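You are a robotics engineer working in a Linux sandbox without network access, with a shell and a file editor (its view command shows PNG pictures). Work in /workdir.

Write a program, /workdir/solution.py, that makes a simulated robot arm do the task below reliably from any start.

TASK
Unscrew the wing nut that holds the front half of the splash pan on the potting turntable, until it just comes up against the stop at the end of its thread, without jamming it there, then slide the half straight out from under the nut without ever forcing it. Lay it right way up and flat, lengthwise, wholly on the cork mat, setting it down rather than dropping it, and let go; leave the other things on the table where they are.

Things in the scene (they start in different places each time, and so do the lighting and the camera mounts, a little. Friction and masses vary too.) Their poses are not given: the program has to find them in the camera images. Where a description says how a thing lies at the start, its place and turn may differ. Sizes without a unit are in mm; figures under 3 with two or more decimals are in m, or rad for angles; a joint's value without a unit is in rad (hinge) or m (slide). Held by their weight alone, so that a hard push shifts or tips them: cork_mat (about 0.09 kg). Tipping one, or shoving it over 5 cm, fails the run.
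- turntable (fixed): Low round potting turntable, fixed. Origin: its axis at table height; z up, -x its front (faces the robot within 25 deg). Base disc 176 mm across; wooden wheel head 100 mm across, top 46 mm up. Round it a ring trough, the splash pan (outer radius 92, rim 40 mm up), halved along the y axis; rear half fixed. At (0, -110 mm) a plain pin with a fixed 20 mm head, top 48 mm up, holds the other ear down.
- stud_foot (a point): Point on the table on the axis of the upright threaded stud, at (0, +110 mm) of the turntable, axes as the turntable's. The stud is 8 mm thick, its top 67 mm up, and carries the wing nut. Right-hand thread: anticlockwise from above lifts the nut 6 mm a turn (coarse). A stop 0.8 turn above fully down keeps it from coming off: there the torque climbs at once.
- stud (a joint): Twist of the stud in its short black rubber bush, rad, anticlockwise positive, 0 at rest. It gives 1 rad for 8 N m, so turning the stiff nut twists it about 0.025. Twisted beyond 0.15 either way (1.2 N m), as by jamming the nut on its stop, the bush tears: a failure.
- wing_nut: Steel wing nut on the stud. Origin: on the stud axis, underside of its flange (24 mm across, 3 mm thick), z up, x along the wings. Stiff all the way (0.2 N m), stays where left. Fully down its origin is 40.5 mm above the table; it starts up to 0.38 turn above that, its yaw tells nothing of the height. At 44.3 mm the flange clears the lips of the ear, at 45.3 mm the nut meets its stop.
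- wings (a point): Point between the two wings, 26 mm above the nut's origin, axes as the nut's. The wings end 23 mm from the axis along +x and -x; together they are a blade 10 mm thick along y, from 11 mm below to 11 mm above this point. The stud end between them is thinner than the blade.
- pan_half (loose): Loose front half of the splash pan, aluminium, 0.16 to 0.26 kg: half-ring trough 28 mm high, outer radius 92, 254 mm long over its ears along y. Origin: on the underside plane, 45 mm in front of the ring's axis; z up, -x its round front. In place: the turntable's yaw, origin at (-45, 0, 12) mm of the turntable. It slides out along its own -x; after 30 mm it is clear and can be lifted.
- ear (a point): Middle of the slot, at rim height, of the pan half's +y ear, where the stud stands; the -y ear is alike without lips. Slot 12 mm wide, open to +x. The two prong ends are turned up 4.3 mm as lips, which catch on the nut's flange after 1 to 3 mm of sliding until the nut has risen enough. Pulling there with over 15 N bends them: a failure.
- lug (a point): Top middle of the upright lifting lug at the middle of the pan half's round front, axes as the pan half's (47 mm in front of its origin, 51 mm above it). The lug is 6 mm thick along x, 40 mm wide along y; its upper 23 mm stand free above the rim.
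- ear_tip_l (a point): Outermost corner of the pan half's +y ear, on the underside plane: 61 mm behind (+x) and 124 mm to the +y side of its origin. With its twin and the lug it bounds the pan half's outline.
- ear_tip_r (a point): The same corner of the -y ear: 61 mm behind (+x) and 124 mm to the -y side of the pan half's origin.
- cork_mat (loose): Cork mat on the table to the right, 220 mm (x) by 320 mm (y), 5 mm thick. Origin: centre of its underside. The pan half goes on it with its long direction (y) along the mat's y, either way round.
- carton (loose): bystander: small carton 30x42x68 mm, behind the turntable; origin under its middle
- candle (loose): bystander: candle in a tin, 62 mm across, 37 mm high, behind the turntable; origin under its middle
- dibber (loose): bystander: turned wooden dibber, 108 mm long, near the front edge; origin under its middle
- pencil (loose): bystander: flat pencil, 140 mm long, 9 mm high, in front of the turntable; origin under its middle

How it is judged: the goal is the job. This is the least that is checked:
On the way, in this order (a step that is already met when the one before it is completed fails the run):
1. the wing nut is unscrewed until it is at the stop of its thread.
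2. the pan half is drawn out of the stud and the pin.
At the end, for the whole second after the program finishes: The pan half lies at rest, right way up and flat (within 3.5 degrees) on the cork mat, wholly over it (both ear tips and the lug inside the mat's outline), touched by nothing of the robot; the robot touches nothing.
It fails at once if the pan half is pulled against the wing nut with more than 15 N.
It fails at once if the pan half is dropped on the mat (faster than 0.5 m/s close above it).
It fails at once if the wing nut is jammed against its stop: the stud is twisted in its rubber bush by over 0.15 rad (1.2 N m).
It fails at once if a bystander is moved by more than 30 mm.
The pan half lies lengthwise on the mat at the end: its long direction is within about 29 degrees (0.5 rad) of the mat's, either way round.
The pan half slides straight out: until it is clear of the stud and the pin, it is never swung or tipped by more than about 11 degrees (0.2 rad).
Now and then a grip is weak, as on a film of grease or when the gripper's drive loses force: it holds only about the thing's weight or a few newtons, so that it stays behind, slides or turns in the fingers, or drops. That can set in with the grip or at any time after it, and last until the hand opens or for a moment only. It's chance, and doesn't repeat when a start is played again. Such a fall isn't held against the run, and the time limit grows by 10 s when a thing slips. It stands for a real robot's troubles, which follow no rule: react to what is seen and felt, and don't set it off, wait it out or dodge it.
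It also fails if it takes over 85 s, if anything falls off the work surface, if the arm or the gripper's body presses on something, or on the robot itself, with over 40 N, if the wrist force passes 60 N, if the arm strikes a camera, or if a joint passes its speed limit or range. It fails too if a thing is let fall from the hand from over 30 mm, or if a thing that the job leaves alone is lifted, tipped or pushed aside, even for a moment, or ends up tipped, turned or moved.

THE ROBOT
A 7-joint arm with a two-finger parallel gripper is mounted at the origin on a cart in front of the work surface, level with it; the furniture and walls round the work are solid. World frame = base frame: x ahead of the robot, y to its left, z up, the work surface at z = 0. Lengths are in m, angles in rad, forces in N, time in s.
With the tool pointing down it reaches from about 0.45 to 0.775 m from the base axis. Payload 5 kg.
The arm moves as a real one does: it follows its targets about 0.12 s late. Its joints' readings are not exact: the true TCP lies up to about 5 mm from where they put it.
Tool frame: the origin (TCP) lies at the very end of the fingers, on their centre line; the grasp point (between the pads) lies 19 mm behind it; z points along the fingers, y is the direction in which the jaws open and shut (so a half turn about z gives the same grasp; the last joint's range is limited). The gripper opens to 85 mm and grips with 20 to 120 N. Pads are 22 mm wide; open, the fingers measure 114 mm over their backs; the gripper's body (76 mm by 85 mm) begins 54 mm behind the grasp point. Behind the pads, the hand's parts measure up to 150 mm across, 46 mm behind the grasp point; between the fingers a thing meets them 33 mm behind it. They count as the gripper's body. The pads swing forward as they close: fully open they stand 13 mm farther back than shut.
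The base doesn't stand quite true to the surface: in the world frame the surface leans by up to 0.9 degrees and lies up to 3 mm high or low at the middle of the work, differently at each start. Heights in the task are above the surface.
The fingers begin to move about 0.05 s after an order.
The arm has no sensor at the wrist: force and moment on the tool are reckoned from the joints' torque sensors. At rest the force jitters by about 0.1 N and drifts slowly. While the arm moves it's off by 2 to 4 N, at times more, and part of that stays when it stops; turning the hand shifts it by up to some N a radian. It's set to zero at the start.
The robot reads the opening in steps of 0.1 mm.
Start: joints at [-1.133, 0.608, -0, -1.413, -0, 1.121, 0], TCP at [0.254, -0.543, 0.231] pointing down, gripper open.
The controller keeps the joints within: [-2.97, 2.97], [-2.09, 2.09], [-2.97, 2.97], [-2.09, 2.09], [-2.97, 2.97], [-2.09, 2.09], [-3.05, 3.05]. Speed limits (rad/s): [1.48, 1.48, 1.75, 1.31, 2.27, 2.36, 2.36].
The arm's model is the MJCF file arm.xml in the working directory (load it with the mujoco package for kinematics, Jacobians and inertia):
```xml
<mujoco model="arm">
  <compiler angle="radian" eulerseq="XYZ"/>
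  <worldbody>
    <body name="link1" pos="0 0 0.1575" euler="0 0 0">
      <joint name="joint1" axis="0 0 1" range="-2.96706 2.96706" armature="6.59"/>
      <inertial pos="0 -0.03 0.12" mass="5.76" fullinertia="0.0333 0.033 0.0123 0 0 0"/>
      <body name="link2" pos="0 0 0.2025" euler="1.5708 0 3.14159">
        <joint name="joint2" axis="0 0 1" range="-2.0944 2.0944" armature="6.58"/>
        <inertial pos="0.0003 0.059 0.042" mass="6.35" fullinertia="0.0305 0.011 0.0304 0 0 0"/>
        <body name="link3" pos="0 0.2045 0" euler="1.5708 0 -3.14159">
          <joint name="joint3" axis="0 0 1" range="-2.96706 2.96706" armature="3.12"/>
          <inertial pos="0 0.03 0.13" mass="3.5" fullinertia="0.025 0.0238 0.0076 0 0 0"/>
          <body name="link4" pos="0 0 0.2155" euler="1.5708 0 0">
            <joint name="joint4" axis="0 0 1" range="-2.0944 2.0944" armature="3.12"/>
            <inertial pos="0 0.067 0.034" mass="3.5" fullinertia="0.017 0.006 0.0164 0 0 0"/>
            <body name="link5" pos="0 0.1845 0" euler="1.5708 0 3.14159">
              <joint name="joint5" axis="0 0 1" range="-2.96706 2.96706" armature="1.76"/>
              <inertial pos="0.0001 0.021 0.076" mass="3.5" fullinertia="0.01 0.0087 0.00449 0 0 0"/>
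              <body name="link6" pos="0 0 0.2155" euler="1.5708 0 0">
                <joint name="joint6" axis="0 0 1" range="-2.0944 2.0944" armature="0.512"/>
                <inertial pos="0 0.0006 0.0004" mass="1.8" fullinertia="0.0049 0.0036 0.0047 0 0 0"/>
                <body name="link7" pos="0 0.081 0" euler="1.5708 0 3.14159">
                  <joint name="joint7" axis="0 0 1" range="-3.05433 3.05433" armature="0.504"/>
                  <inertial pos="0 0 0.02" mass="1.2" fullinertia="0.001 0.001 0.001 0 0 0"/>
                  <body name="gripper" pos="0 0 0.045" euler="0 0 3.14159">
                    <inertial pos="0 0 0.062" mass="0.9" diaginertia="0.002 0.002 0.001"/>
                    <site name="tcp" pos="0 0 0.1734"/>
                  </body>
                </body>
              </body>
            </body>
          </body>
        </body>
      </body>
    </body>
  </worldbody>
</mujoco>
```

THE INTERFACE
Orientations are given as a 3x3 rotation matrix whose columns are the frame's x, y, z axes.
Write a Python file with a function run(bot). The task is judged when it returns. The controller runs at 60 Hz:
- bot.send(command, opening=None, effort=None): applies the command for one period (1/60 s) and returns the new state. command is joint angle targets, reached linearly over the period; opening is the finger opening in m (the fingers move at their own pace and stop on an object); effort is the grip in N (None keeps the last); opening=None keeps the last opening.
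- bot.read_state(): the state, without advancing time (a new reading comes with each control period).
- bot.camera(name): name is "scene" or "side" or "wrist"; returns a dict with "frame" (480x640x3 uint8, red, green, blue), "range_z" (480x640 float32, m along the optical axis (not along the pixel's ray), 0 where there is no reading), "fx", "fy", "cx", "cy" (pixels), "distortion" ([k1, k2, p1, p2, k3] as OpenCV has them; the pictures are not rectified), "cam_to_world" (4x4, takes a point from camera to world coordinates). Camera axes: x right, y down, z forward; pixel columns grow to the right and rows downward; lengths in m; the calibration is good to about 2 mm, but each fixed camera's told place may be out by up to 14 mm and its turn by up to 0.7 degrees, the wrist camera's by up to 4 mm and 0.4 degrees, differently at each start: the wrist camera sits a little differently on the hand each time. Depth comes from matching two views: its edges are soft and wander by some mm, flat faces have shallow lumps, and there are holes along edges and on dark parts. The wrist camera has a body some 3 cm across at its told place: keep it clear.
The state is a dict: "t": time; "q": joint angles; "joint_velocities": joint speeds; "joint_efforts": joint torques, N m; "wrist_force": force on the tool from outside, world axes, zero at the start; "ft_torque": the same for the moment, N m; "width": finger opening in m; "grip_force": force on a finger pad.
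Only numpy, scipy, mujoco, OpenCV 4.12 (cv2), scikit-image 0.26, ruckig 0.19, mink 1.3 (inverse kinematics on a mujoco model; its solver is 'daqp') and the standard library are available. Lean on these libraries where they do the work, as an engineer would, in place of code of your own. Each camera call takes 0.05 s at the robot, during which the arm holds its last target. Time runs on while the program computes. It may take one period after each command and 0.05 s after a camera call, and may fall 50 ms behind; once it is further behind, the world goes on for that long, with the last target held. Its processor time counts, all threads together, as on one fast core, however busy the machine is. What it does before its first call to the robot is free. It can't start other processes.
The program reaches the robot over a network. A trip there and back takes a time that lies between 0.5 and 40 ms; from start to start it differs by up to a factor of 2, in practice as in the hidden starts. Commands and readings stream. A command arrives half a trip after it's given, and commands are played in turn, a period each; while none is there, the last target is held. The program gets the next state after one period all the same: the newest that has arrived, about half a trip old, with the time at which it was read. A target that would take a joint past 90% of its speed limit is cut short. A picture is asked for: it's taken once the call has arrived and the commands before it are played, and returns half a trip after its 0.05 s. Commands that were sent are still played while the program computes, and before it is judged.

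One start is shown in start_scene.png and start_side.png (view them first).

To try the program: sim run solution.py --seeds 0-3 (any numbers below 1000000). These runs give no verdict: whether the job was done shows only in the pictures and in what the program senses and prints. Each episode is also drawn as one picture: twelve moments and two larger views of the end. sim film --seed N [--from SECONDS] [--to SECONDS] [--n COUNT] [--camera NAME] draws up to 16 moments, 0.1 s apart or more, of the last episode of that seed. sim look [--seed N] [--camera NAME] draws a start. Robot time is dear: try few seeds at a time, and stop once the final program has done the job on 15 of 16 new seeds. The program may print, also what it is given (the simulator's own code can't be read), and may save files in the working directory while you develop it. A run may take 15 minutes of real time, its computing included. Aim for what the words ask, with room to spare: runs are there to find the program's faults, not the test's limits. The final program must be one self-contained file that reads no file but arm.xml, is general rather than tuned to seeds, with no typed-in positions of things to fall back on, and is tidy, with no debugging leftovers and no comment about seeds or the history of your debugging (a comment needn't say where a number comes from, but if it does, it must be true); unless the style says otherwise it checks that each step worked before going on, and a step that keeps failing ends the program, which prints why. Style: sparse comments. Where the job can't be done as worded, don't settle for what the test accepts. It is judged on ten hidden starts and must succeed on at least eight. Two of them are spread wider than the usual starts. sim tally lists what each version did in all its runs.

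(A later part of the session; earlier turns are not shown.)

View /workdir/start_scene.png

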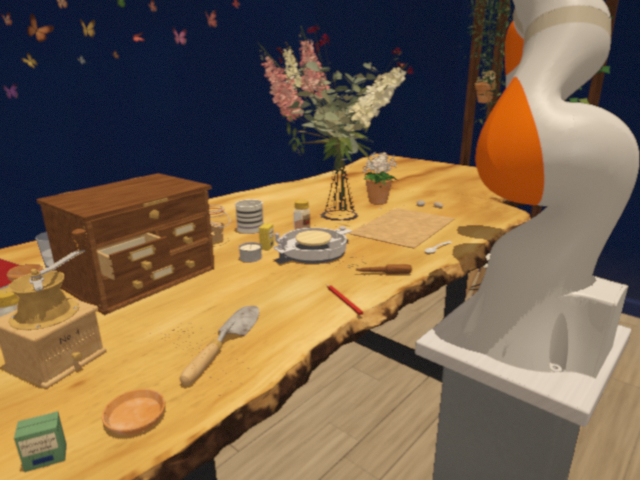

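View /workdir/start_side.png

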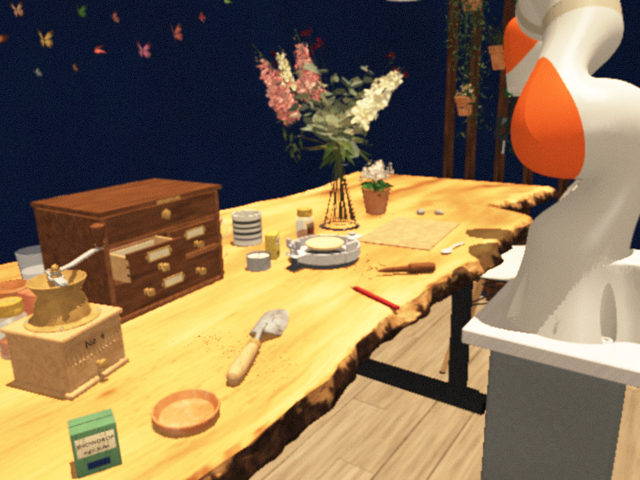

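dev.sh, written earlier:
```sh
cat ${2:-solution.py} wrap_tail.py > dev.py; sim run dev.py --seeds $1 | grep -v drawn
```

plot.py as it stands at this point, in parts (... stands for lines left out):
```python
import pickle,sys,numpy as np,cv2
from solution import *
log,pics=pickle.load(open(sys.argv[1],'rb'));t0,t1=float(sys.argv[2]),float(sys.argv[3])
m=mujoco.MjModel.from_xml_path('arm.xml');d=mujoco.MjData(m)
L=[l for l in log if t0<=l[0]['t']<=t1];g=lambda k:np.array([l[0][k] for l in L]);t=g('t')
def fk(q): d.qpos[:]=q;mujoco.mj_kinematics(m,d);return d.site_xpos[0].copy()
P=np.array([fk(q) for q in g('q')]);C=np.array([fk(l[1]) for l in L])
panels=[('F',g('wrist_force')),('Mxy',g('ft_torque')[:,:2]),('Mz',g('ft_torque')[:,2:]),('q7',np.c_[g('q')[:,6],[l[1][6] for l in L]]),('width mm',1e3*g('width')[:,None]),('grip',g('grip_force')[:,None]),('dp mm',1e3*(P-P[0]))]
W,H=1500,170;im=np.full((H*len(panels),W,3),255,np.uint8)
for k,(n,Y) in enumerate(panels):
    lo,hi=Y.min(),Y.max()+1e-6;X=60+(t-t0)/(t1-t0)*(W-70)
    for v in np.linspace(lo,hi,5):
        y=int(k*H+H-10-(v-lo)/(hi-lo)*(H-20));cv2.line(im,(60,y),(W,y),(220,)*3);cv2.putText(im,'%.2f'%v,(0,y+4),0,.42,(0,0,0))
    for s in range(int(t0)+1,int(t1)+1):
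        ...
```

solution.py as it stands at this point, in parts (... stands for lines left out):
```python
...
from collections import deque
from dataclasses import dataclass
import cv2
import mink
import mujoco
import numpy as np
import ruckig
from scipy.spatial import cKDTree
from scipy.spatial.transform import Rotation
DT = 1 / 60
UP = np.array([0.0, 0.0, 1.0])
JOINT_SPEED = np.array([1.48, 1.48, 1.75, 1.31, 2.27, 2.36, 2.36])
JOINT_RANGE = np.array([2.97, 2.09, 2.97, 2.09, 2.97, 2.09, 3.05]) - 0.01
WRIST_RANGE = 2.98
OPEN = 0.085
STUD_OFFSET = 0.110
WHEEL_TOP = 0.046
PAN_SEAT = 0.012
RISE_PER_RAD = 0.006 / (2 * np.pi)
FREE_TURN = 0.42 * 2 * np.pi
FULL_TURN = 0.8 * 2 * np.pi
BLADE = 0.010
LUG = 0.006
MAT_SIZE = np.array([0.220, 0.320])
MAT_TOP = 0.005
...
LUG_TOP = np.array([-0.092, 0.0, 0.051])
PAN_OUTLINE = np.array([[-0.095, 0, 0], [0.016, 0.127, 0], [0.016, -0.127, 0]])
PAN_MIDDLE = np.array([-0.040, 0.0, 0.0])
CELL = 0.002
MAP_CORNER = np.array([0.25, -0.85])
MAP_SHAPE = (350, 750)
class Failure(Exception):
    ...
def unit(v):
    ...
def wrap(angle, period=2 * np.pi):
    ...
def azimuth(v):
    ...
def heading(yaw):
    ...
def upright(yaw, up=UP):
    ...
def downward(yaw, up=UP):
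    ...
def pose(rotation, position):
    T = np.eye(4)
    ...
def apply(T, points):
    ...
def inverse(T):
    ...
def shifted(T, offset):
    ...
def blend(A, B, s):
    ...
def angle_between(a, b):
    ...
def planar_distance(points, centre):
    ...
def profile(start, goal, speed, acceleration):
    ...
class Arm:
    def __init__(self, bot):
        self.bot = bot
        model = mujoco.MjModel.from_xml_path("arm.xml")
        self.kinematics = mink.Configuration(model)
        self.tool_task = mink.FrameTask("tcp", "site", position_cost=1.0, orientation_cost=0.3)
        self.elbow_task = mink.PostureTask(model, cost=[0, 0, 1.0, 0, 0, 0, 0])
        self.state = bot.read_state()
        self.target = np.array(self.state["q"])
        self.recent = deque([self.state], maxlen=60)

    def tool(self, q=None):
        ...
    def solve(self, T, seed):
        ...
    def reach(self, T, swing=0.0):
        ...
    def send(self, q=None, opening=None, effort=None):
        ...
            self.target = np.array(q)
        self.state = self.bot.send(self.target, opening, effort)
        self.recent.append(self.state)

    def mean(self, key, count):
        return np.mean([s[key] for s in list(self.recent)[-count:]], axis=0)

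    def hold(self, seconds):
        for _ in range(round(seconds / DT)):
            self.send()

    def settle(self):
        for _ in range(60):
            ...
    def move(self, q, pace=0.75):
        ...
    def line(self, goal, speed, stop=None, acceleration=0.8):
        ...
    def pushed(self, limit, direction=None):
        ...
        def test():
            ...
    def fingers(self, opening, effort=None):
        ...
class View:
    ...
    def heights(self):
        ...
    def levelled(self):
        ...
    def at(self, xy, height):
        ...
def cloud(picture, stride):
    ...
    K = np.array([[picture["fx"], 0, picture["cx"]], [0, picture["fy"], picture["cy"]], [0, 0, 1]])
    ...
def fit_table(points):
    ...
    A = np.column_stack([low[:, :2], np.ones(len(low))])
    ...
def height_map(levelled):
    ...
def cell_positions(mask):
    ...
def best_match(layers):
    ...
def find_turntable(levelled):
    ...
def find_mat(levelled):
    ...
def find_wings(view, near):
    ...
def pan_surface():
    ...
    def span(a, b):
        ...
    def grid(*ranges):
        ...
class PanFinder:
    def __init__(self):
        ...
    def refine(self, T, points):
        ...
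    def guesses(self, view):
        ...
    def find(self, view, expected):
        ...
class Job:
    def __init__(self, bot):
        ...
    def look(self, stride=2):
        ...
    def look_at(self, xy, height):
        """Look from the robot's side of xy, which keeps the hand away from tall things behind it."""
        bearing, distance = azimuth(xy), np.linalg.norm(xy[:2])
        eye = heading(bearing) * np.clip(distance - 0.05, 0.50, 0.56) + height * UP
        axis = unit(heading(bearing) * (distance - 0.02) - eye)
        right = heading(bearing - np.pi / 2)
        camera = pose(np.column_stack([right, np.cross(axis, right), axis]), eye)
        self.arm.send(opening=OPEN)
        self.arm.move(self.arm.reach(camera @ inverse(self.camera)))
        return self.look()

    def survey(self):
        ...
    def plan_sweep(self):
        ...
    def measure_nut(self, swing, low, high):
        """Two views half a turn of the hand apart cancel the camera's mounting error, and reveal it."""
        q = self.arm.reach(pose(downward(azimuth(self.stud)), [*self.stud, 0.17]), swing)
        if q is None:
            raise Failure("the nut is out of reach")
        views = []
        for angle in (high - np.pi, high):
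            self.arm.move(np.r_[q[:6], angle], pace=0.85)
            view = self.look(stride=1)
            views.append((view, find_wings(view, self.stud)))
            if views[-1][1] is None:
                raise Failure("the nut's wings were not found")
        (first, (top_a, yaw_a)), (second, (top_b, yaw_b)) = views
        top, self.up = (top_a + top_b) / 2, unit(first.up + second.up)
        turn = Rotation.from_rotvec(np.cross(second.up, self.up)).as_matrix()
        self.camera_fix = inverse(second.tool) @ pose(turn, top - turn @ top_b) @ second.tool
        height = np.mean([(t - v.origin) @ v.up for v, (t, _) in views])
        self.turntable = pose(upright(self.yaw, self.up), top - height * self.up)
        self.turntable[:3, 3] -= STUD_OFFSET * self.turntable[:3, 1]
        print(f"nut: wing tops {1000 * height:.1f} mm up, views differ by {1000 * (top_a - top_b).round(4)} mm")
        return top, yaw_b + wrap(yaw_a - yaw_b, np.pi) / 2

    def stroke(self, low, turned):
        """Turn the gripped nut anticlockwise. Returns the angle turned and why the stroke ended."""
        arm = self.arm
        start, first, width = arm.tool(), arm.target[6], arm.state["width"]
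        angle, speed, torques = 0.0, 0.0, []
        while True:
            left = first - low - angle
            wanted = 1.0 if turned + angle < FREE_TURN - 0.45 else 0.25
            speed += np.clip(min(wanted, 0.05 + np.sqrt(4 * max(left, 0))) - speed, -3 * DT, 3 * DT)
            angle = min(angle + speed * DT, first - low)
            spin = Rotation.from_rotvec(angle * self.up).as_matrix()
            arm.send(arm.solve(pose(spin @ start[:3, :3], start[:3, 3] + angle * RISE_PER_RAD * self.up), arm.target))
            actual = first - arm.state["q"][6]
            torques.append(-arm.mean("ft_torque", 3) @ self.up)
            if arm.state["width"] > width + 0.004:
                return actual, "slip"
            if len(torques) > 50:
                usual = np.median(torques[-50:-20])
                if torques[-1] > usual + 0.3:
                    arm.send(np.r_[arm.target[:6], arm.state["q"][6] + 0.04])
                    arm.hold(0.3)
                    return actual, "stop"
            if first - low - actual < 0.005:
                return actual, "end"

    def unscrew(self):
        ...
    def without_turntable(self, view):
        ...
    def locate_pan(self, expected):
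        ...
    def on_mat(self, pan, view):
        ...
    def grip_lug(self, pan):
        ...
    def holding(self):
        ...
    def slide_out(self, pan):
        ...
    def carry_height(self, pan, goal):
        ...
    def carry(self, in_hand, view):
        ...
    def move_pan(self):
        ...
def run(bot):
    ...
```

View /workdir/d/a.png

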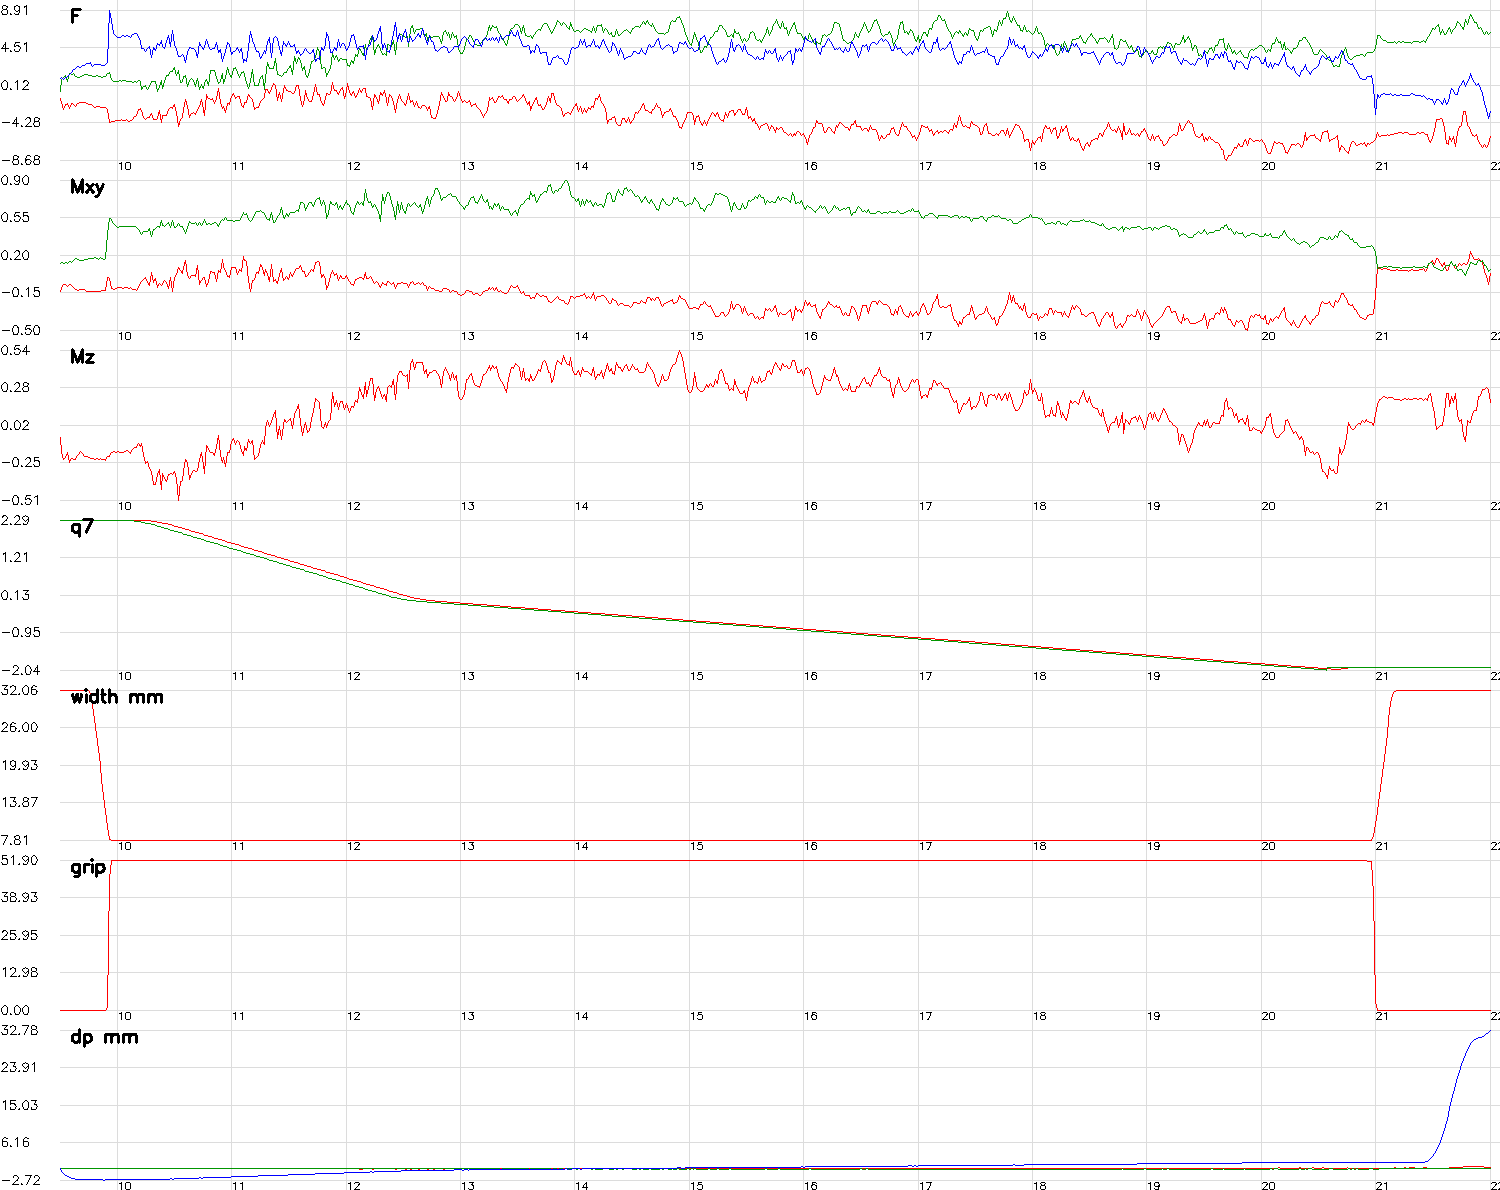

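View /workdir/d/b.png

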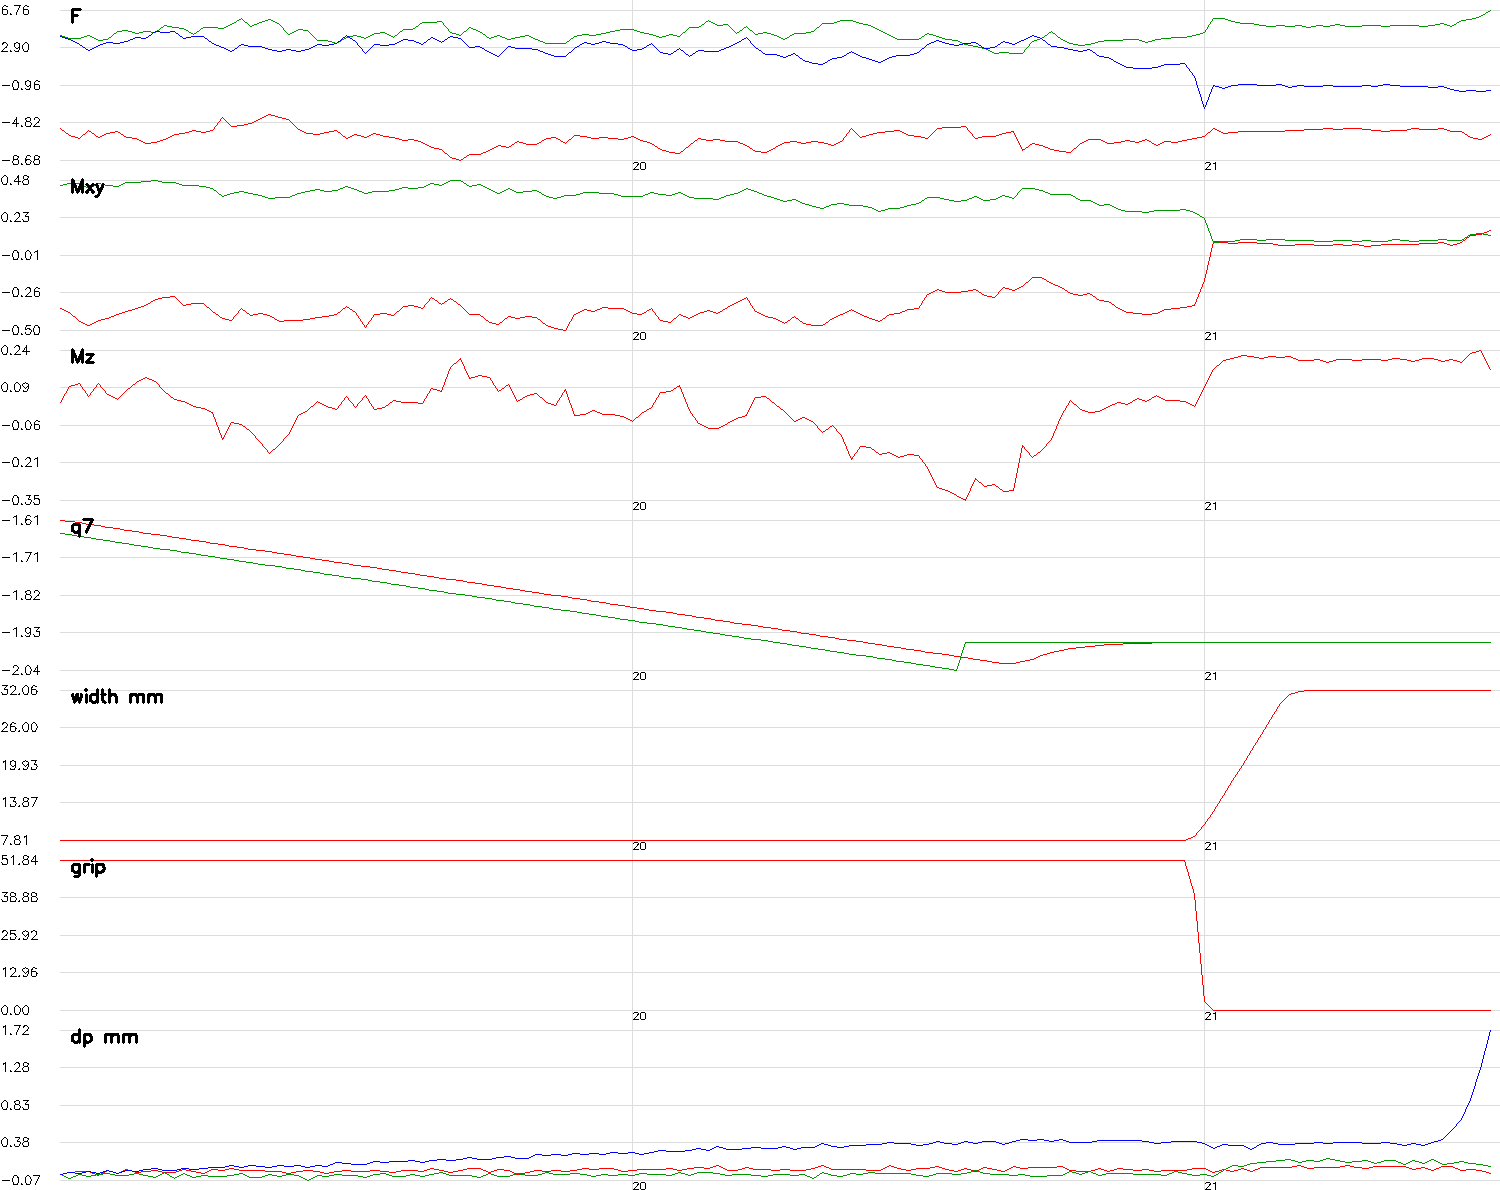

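```bash
cd /workdir; cat > an.py <<'E'
import pickle,sys,numpy as np
from solution import *
np.set_printoptions(precision=3,suppress=True,linewidth=150)
log,pics=pickle.load(open(sys.argv[1],'rb'))
m=mujoco.MjModel.from_xml_path('arm.xml');d=mujoco.MjData(m)
def R(q): d.qpos[:]=q;mujoco.mj_kinematics(m,d);return d.site_xmat[0].reshape(3,3).copy()
for t0 in np.arange(float(sys.argv[2]),float(sys.argv[3]),1.):
    L=[l[0] for l in log if t0<=l[0]['t']<t0+1]
    F=np.array([R(s['q']).T@s['wrist_force'] for s in L]);M=np.array([R(s['q']).T@s['ft_torque'] for s in L])
    t=np.linspace(-1,1,len(L));A=np.c_[F,t,t*0+1];x=np.linalg.lstsq(A,M,rcond=None)[0]
    print(t0,'q7 %.2f'%L[0]['q'][6],'coef',x[:3].T.ravel(),'std',M.std(0),'res',(M-A@x).std(0),'mean',(M[:,2]-F@x[:3,2]).mean().round(2))
E
python an.py d/r1744952.pkl 2 20
```

```text
2.0 q7 0.07 coef [-0.005 -0.049  0.02   0.031  0.005 -0.08  -0.033  0.021 -0.005] std [0.125 0.062 0.074] res [0.016 0.011 0.038] mean -0.22
3.0 q7 0.07 coef [-0.002 -0.051  0.02   0.026 -0.001 -0.082 -0.019  0.012 -0.007] std [0.165 0.098 0.072] res [0.019 0.02  0.05 ] mean -0.31
4.0 q7 0.07 coef [-0.001 -0.021  0.012  0.062 -0.016 -0.019 -0.012  0.076  0.01 ] std [0.04  0.286 0.068] res [0.012 0.054 0.012] mean -0.05
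5.0 q7 -0.16 coef [ 0.    -0.025  0.021  0.019  0.001 -0.075 -0.025  0.082  0.   ] std [0.023 0.084 0.074] res [0.005 0.009 0.008] mean 0.02
6.0 q7 0.52 coef [-0.001 -0.025  0.022  0.026 -0.001 -0.079 -0.024  0.079  0.002] std [0.067 0.073 0.193] res [0.004 0.007 0.006] mean -0.0
7.0 q7 2.53 coef [-0.002 -0.024  0.019  0.032  0.001 -0.073 -0.023  0.079  0.002] std [0.028 0.071 0.055] res [0.004 0.01  0.006] mean 0.01
8.0 q7 2.97 coef [ 0.001 -0.024  0.015  0.017 -0.01  -0.046 -0.024  0.079 -0.   ] std [0.034 0.077 0.059] res [0.009 0.04  0.007] mean 0.0
9.0 q7 2.29 coef [-0.023 -0.052  0.031  0.003 -0.037 -0.036 -0.039  0.062  0.011] std [0.1   0.069 0.059] res [0.037 0.034 0.018] mean 0.06
10.0 q7 2.29 coef [ 0.003 -0.03   0.021  0.034  0.011 -0.064 -0.016  0.102  0.025] std [0.044 0.155 0.095] res [0.012 0.034 0.055] mean 0.06
11.0 q7 1.62 coef [ 0.002 -0.026  0.024  0.031  0.    -0.078 -0.021  0.078 -0.   ] std [0.1   0.15  0.116] res [0.018 0.009 0.009] mean 0.01
12.0 q7 0.62 coef [ 0.002 -0.038  0.015  0.026  0.008 -0.075 -0.021  0.077 -0.002] std [0.131 0.065 0.094] res [0.014 0.014 0.006] mean 0.08
13.0 q7 -0.11 coef [-0.001 -0.025  0.021  0.027  0.001 -0.079 -0.021  0.08  -0.001] std [0.064 0.076 0.068] res [0.004 0.008 0.007] mean 0.16
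14.0 q7 -0.36 coef [ 0.001 -0.026  0.022  0.027  0.001 -0.076 -0.023  0.079  0.   ] std [0.04  0.057 0.049] res [0.005 0.007 0.007] mean 0.21
15.0 q7 -0.61 coef [ 0.001 -0.023  0.022  0.023  0.    -0.079 -0.022  0.075 -0.   ] std [0.05  0.055 0.07 ] res [0.003 0.007 0.006] mean 0.23
16.0 q7 -0.86 coef [ 0.001 -0.025  0.023  0.026  0.001 -0.078 -0.023  0.077  0.002] std [0.023 0.057 0.052] res [0.004 0.007 0.007] mean 0.29
17.0 q7 -1.11 coef [-0.001 -0.025  0.023  0.026  0.001 -0.08  -0.024  0.079  0.001] std [0.023 0.079 0.06 ] res [0.005 0.006 0.008] mean 0.34
18.0 q7 -1.36 coef [ 0.001 -0.025  0.023  0.023 -0.001 -0.08  -0.021  0.078 -0.001] std [0.022 0.048 0.076] res [0.004 0.007 0.008] mean 0.34
19.0 q7 -1.61 coef [-0.001 -0.026  0.024  0.027 -0.001 -0.078 -0.021  0.081 -0.001] std [0.023 0.061 0.073] res [0.005 0.007 0.006] mean 0.36
```

```bash
cd /workdir; cat > an2.py <<'E'
import pickle,sys,glob,numpy as np
from solution import *
np.set_printoptions(precision=3,suppress=True,linewidth=150)
m=mujoco.MjModel.from_xml_path('arm.xml');d=mujoco.MjData(m)
def R(q): d.qpos[:]=q;mujoco.mj_kinematics(m,d);return d.site_xmat[0].reshape(3,3).copy()
for f in sorted(glob.glob('d/s*.pkl')):
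    L=pickle.load(open(f,'rb'))[2][100:]
    F=np.array([R(s['q']).T@s['wrist_force'] for s in L]);M=np.array([R(s['q']).T@s['ft_torque'] for s in L])
    x=np.linalg.lstsq(np.c_[F,F[:,0]*0+1],M,rcond=None)[0];E=M-np.cross([.0806,.0231,.026],F)
    print(x[:3].T.ravel(),E.mean(0),E.std(0))
E
python an2.py
python - <<'E'
s=open('plot.py').read()
s=s.replace("panels=[","def R(q): d.qpos[:]=q;mujoco.mj_kinematics(m,d);return d.site_xmat[0].reshape(3,3).copy()\nRs=np.array([R(q) for q in g('q')]);Ft=np.einsum('nji,nj->ni',Rs,g('wrist_force'));Mc=np.einsum('nji,nj->ni',Rs,g('ft_torque'))-np.cross([.0806,.0231,.026],Ft)\npanels=[").replace("('Mxy',g('ft_torque')[:,:2]),('Mz',g('ft_torque')[:,2:])","('Mc xy',Mc[:,:2]),('Mc z',Mc[:,2:])")
open('plot.py','w').write(s)
E
python plot.py d/r1744952.pkl 9.5 22
```

View /workdir/d/a.png

```text
[ 0.007 -0.038  0.065 -0.039  0.     0.005 -0.075  0.    -0.001] [ 0.035 -0.392  0.007] [0.071 0.107 0.132]
[-0.    -0.057  0.008  0.065 -0.    -0.041 -0.005  0.012 -0.001] [-0.085 -0.412 -0.078] [0.061 0.058 0.123]
[-0.045 -0.073  0.014  0.149 -0.     0.043 -0.056 -0.007 -0.009] [-0.141  0.277 -0.175] [0.134 0.203 0.162]
[ 0.061 -0.114 -0.157  0.293 -0.005  0.097  0.187 -0.03  -0.011] [-1.131 -1.17  -1.314] [0.262 0.351 0.286]
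[-0.004 -0.078  0.147  0.144 -0.001  0.111 -0.142 -0.024  0.004] [-0.3   -1.013  0.15 ] [0.131 0.242 0.28 ]
[-0.005 -0.071 -0.045  0.111 -0.002 -0.049  0.045  0.013  0.001] [ 0.112 -0.675 -0.15 ] [0.113 0.092 0.128]
[ 0.013 -0.04  -0.039  0.002 -0.     0.072  0.032 -0.017 -0.014] [-0.1   -0.276  0.395] [0.076 0.141 0.174]
[ 0.01  -0.029 -0.041 -0.033  0.002  0.077  0.054 -0.022 -0.022] [-0.12  -0.2    0.099] [0.093 0.135 0.198]
```

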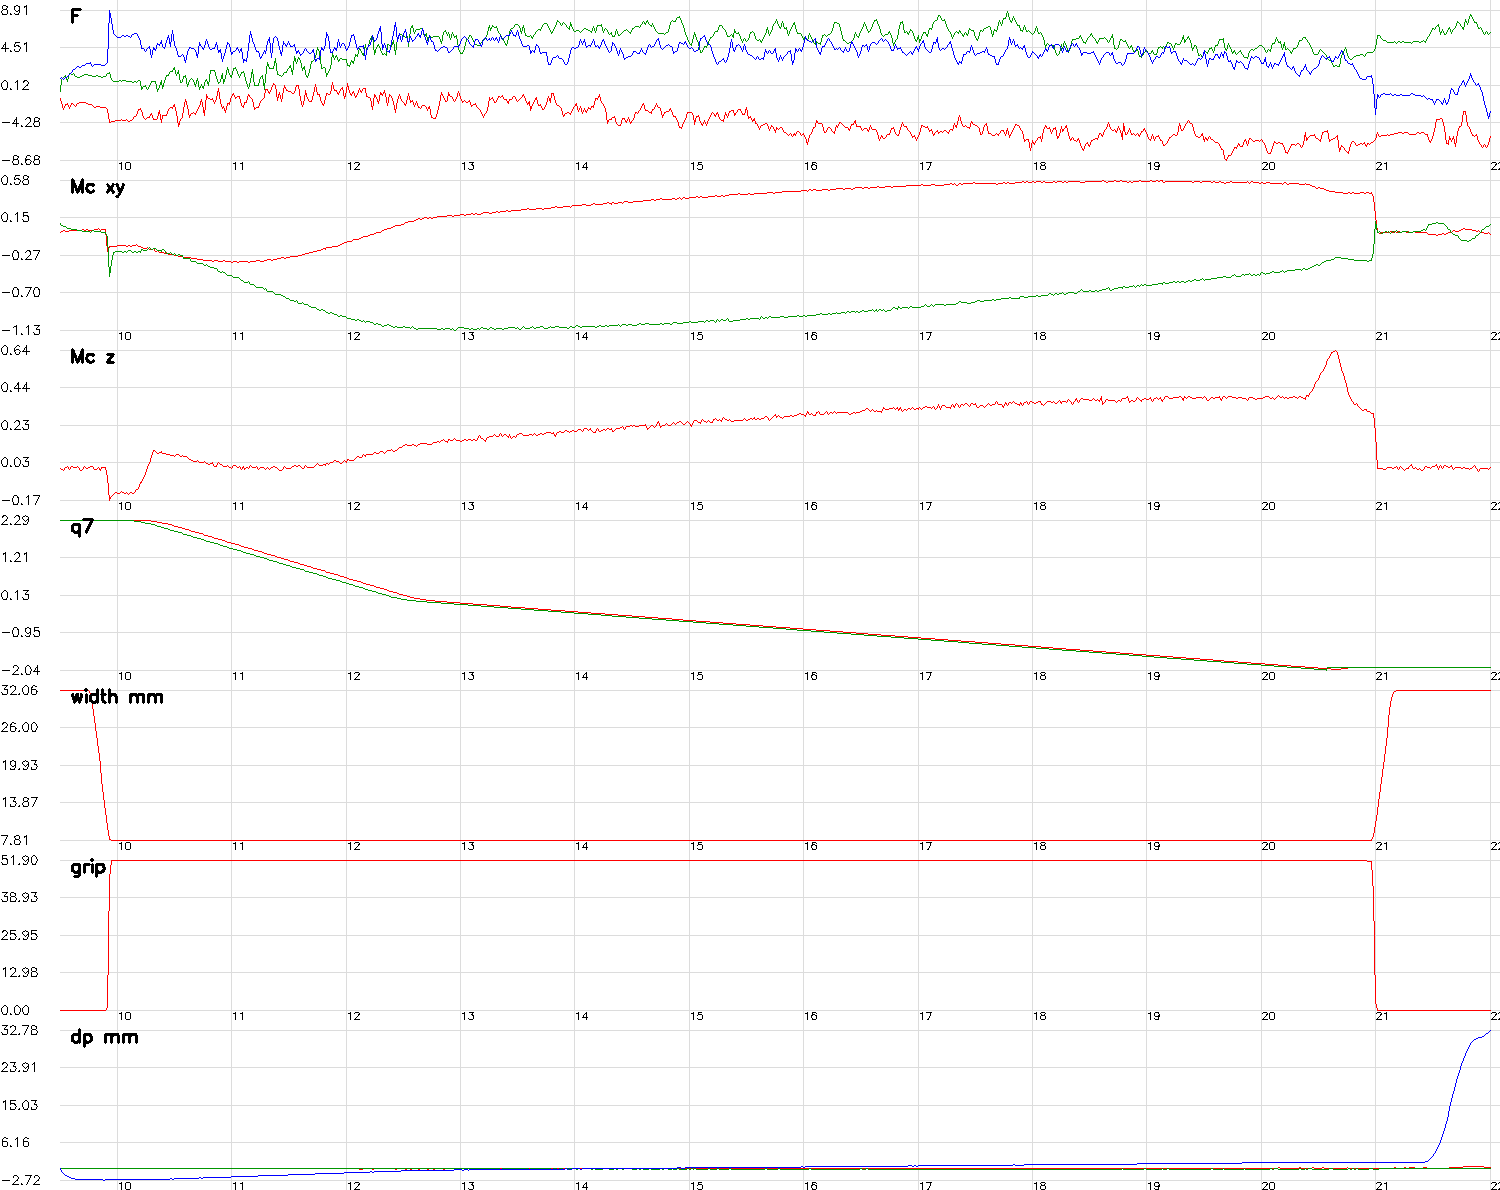

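```bash
cd /workdir; python - <<'E'
s=open('solution.py').read()
s=s.replace("""        self.recent = deque([self.state], maxlen=60)
""","""        self.recent = deque([self.state], maxlen=240)
        self.lever = np.zeros(3)
""")
s=s.replace("""    def hold(self, seconds):""","""    def wrench(self, state):
        axes = self.tool(state["q"])[:3, :3]
        return state["wrist_force"] @ axes, state["ft_torque"] @ axes

    def learn_lever(self, since):
        \"\"\"The force reading's error acts at one point of the hand. Find it from a free turn of the hand.\"\"\"
        force, moment = np.swapaxes([self.wrench(s) for s in self.recent if s["t"] > since], 0, 1)
        A = np.cross(np.eye(3), (force - force.mean(0))[:, None]).transpose(0, 2, 1).reshape(-1, 3)
        self.lever = np.linalg.lstsq(A, (moment - moment.mean(0)).ravel(), rcond=None)[0]
        print("lever", self.lever, (moment - np.cross(self.lever, force)).std(0))

    def moment(self):
        \"\"\"Moment in tool axes about that point, which is nearly free of the error.\"\"\"
        force, moment = self.wrench(self.state)
        return moment - np.cross(self.lever, force)

    def hold(self, seconds):""")
s=s.replace("""            self.arm.move(np.r_[q[:6], angle], pace=0.85)
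""","""            since = self.arm.state["t"]
            self.arm.move(np.r_[q[:6], angle], pace=0.85)
""")
s=s.replace("""        (first, (top_a""","""        self.arm.learn_lever(since)
        (first, (top_a""")
s=s.replace("""torques.append(-arm.mean("ft_torque", 3) @ self.up)""","""torques.append(arm.moment()[2])""")
s=s.replace("""usual = np.median(torques[-50:-20])
                if torques[-1] > usual + 0.3:""","""usual = np.median(torques[-30:-15])
                if turned + angle > FREE_TURN - 0.2 and np.mean(torques[-2:]) > usual + 0.2:""")
s=s.replace("np.clip(distance - 0.05, 0.50, 0.56)","np.clip(distance - 0.05, 0.56, 0.58)")
open('solution.py','w').write(s)
E
bash dev.sh 0-2
```

```text
seed 0: ran (5.41 s, 0.23 s of it while the program computed)
  peaks (forces smoothed over 0.04 s; joint_speed as a share of its limit): {'wrist_N': 4.68, 'joint_speed': 0.74}
  printed:
    gave up: there is no room to turn the hand over the nut
    d/r1756325.pkl
seed 1: ran (39.02 s, 0.24 s of it while the program computed)
  peaks (forces smoothed over 0.04 s; joint_speed as a share of its limit): {'wrist_N': 45.12, 'joint_speed': 0.85}
  printed:
    sweep 0.0 -2.98 2.98
    lever [0.0806631  0.0228412  0.02624957] [0.00492666 0.0113596  0.0075812 ]
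    nut: wing tops 78.7 mm up, views differ by [-3.7  3.5 -0. ] mm
    t 20.7: width 0.007809 turned 4.29 rad, stop
    t 24.2: pan fit 0.92 [[1.0, 0.0025, -0.006, -0.0031], [-0.0025, 1.0, -0.0015, 0.001], [0.006, 0.0016, 1.0, -0.0004]]
    lug width 0.003973
    carry height 0.07209977233409881
    touch True [-1.72361762e-05  4.30149889e-05  3.11053168e-03]
    t 37.5: pan fit 0.98 [[1.0, 0.0001, -0.0021, -0.0008], [-0.0001, 1.0, 0.0031, 0.0003], [0.0021, -0.0031, 1.0, -0.0027]]
    done after 37.5 s
    d/r1759657.pkl
seed 2: ran (43.33 s, 0.18 s of it while the program computed)
  peaks (forces smoothed over 0.04 s; joint_speed as a share of its limit): {'wrist_N': 31.39, 'joint_speed': 0.85}
  printed:
    sweep 0.0 -0.4027027027027028 2.98
    lever [-0.00554714  0.07465757 -0.04213497] [0.00897897 0.00616394 0.00695041]
    nut: wing tops 78.3 mm up, views differ by [-0.5 -3.5 -0. ] mm
    t 11.9: width 0.007124 turned 0.97 rad, end
    t 25.1: width 0.007672 turned 3.08 rad, stop
    t 27.9: pan fit 0.92 [[1.0, 0.0071, -0.0038, -0.0022], [-0.0071, 1.0, -0.003, -0.0008], [0.0038, 0.003, 1.0, -0.0001]]
    lug width 0.003836
    carry height 0.0720385285615921
    touch True [-7.28155798e-05  1.17756199e-04  8.61150900e-04]
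    t 41.9: pan fit 0.95 [[1.0, 0.002, -0.0025, -0.0001], [-0.002, 1.0, -0.0008, 0.003], [0.0025, 0.0008, 1.0, -0.0006]]
    done after 41.9 s
    d/r1759625.pkl
3 run
```

```bash
cd /workdir; sed -i 's/np.cross(\[.0806,.0231,.026\],Ft)/np.cross(eval(sys.argv[5]),Ft)/' plot.py; python plot.py d/r1759657.pkl 25 37 d/a.png [.0806,.0228,.0262];python plot.py d/r1759625.pkl 9 41 d/b.png [-.0055,.0747,-.0421]; ls -t pics | head -3
```

View /workdir/d/a.png

View /workdir/d/b.png

```text
film_16_2.png
film_16_1.png
film_16_0.png
```

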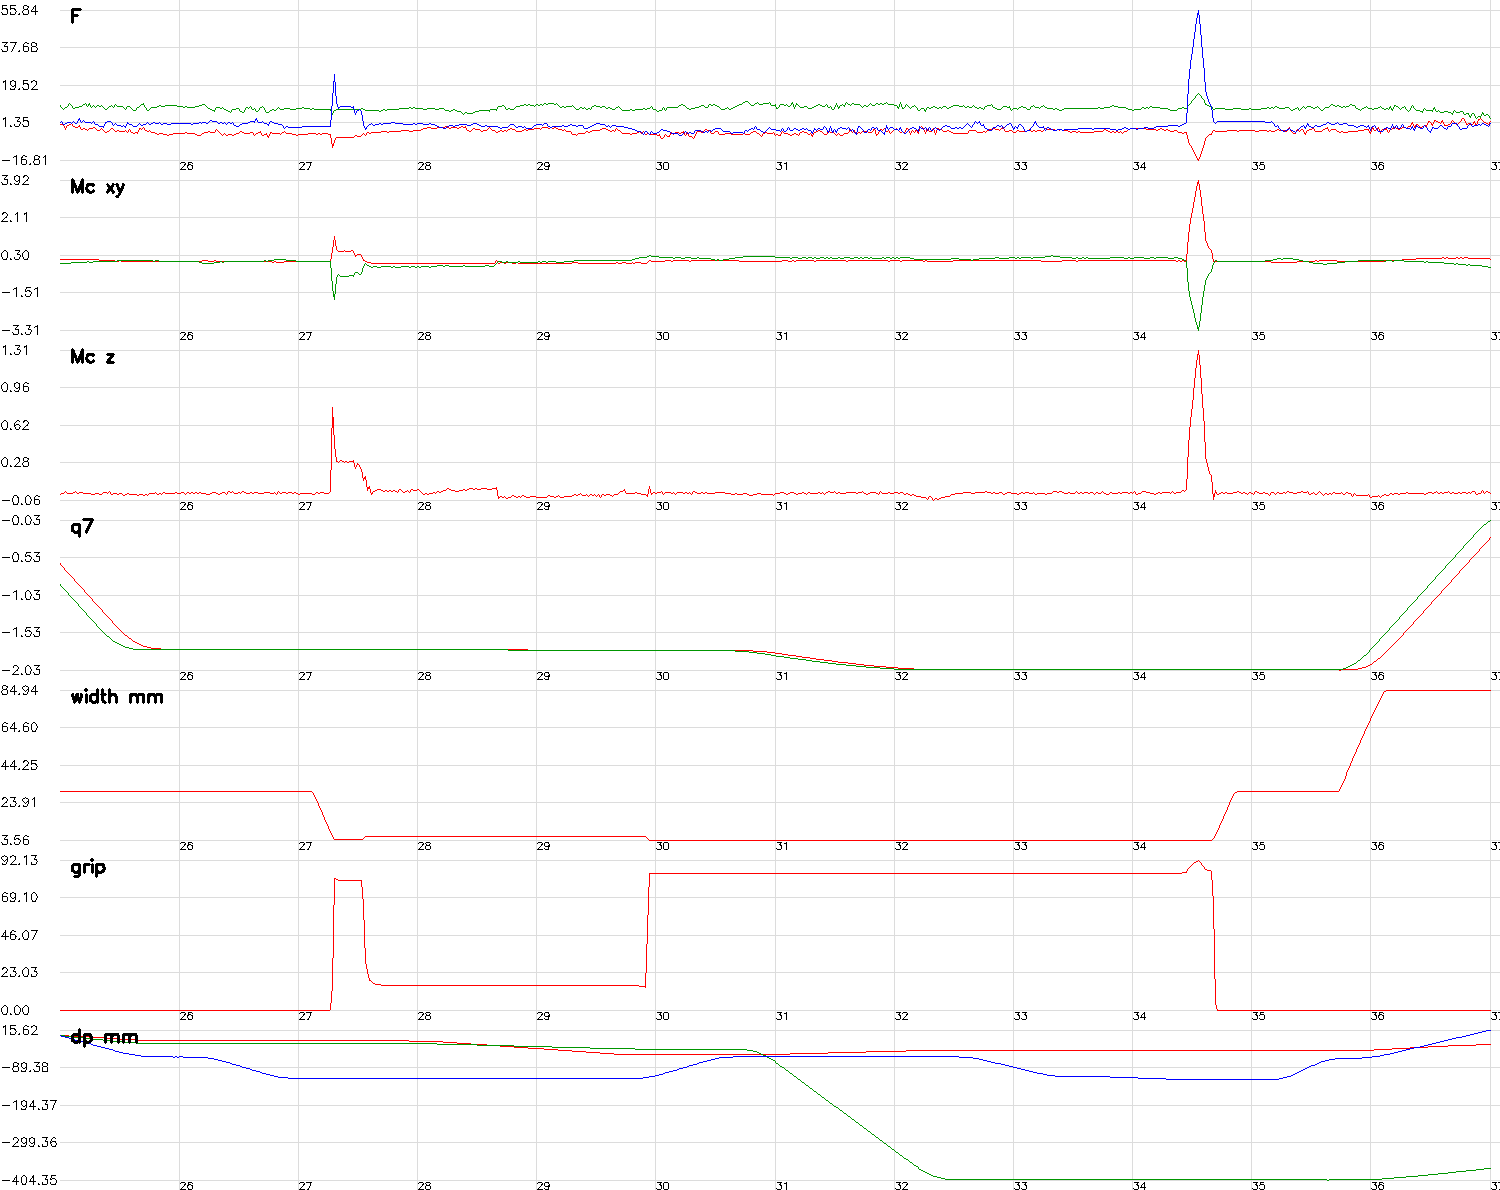

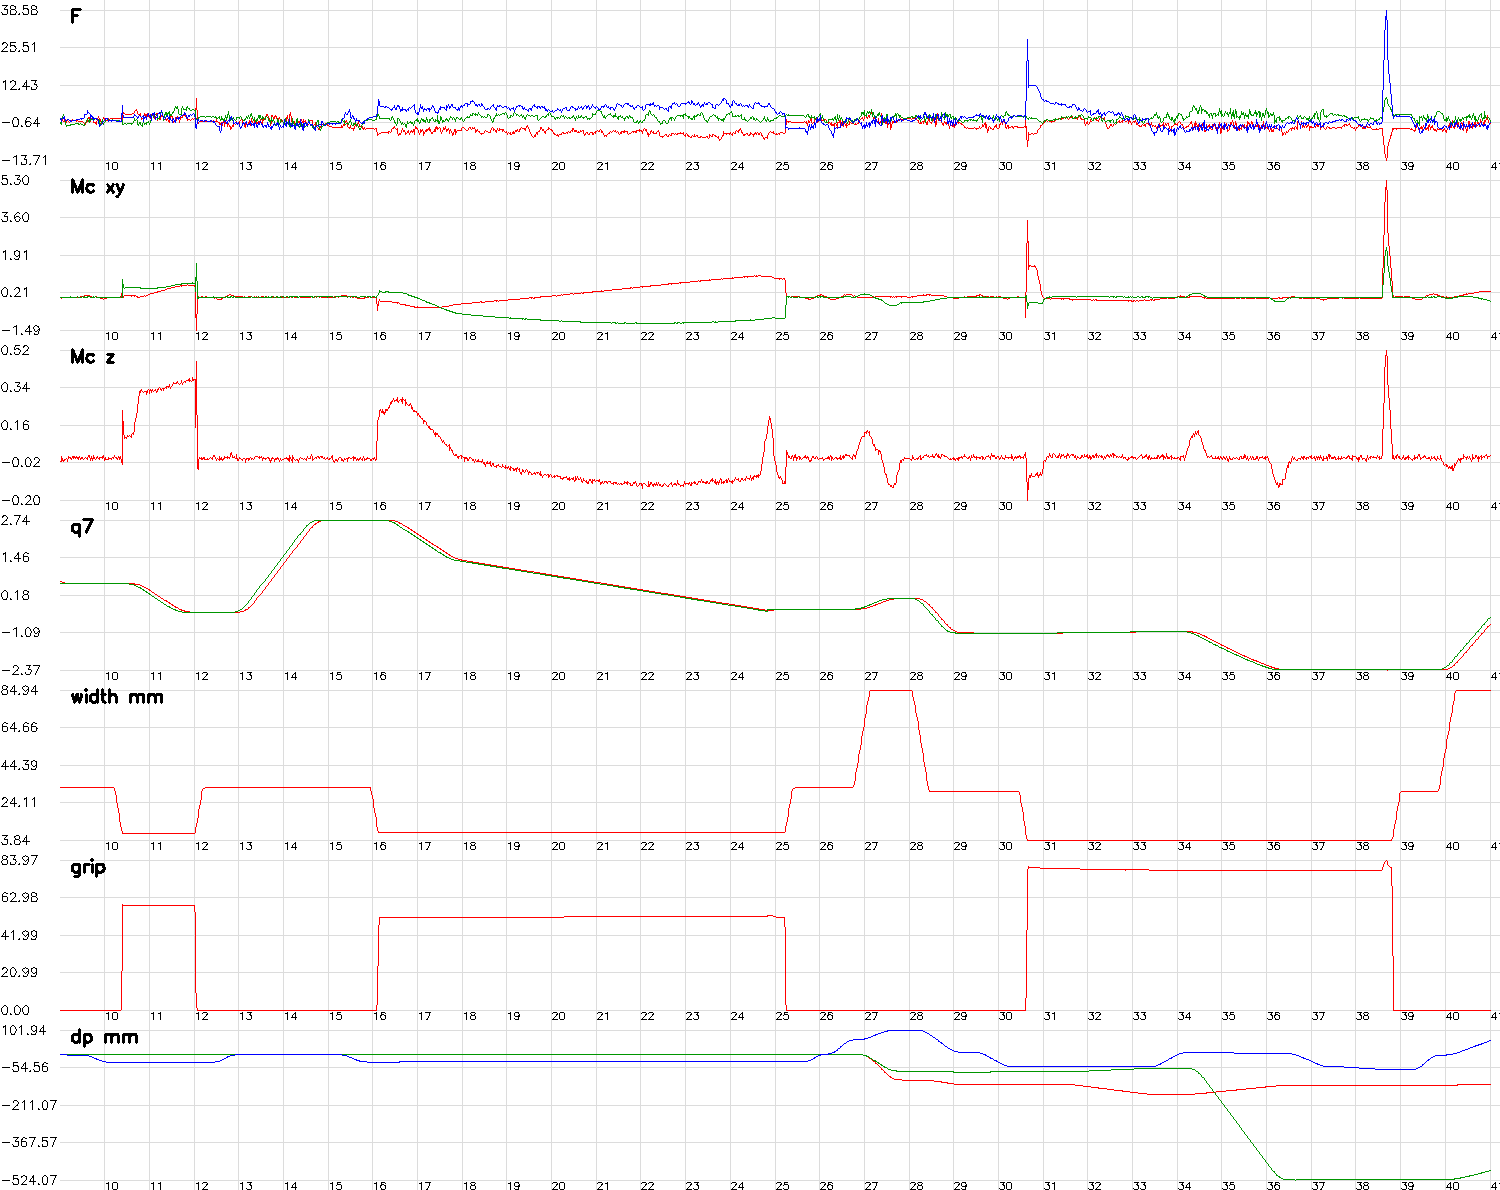

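```bash
cd /workdir; cat > off2.py <<'E'
import pickle,sys
from solution import *
np.set_printoptions(precision=3,suppress=True,linewidth=200)
log,pics=pickle.load(open(sys.argv[1],'rb'))
L=[]
for n,s,c in pics[3:6]:
    p=apply(c['cam_to_world'],cloud(c,2));L.append(View(p,*fit_table(p),None).levelled)
L=np.vstack(L);ax,stud=find_turntable(L);print(stud)
im=np.zeros((400,1200,3),np.uint8)
for k,P in enumerate([apply(c['cam_to_world'],cloud(c,2)) for n,s,c in pics[1:3]]+[L]):
    P=P[(planar_distance(P,stud)<.19)&(P[:,2]>.1)]
    for p in P[np.argsort(P[:,2])]: cv2.circle(im,(int(k*400+200-(p[1]-stud[1])*1000),int(200-(p[0]-stud[0])*1000)),1,(255,255,255) if p[2]>.17 else (0,0,255),-1)
    cv2.circle(im,(k*400+200,200),84,(0,255,0))
cv2.imwrite('d/a.png',im)
class B:
    def read_state(s): return log[0][0]
a=Arm(B())
for sw in (0,.4,-.4,.8,-.8,1.1,-1.1): print(sw,a.reach(pose(downward(azimuth(stud)), [*stud, 0.065]), sw))
E
python off2.py d/r1756325.pkl
```

View /workdir/d/a.png

View /workdir/pics/film_16_2.png

```text
[0.601 0.253]
0 [ 0.398  0.931  0.    -1.303 -0.     0.907  0.   ]
0.4 [ 0.166  0.97   0.4   -1.303 -0.406  0.948  0.248]
-0.4 [ 0.631  0.97  -0.4   -1.303  0.406  0.948 -0.248]
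0.8 [-0.04   1.091  0.8   -1.303 -0.808  1.077  0.465]
-0.8 [ 0.837  1.091 -0.8   -1.303  0.808  1.077 -0.465]
1.1 [-0.157  1.242  1.1   -1.303 -1.104  1.236  0.588]
-1.1 [ 0.954  1.242 -1.1   -1.303  1.104  1.236 -0.588]
```

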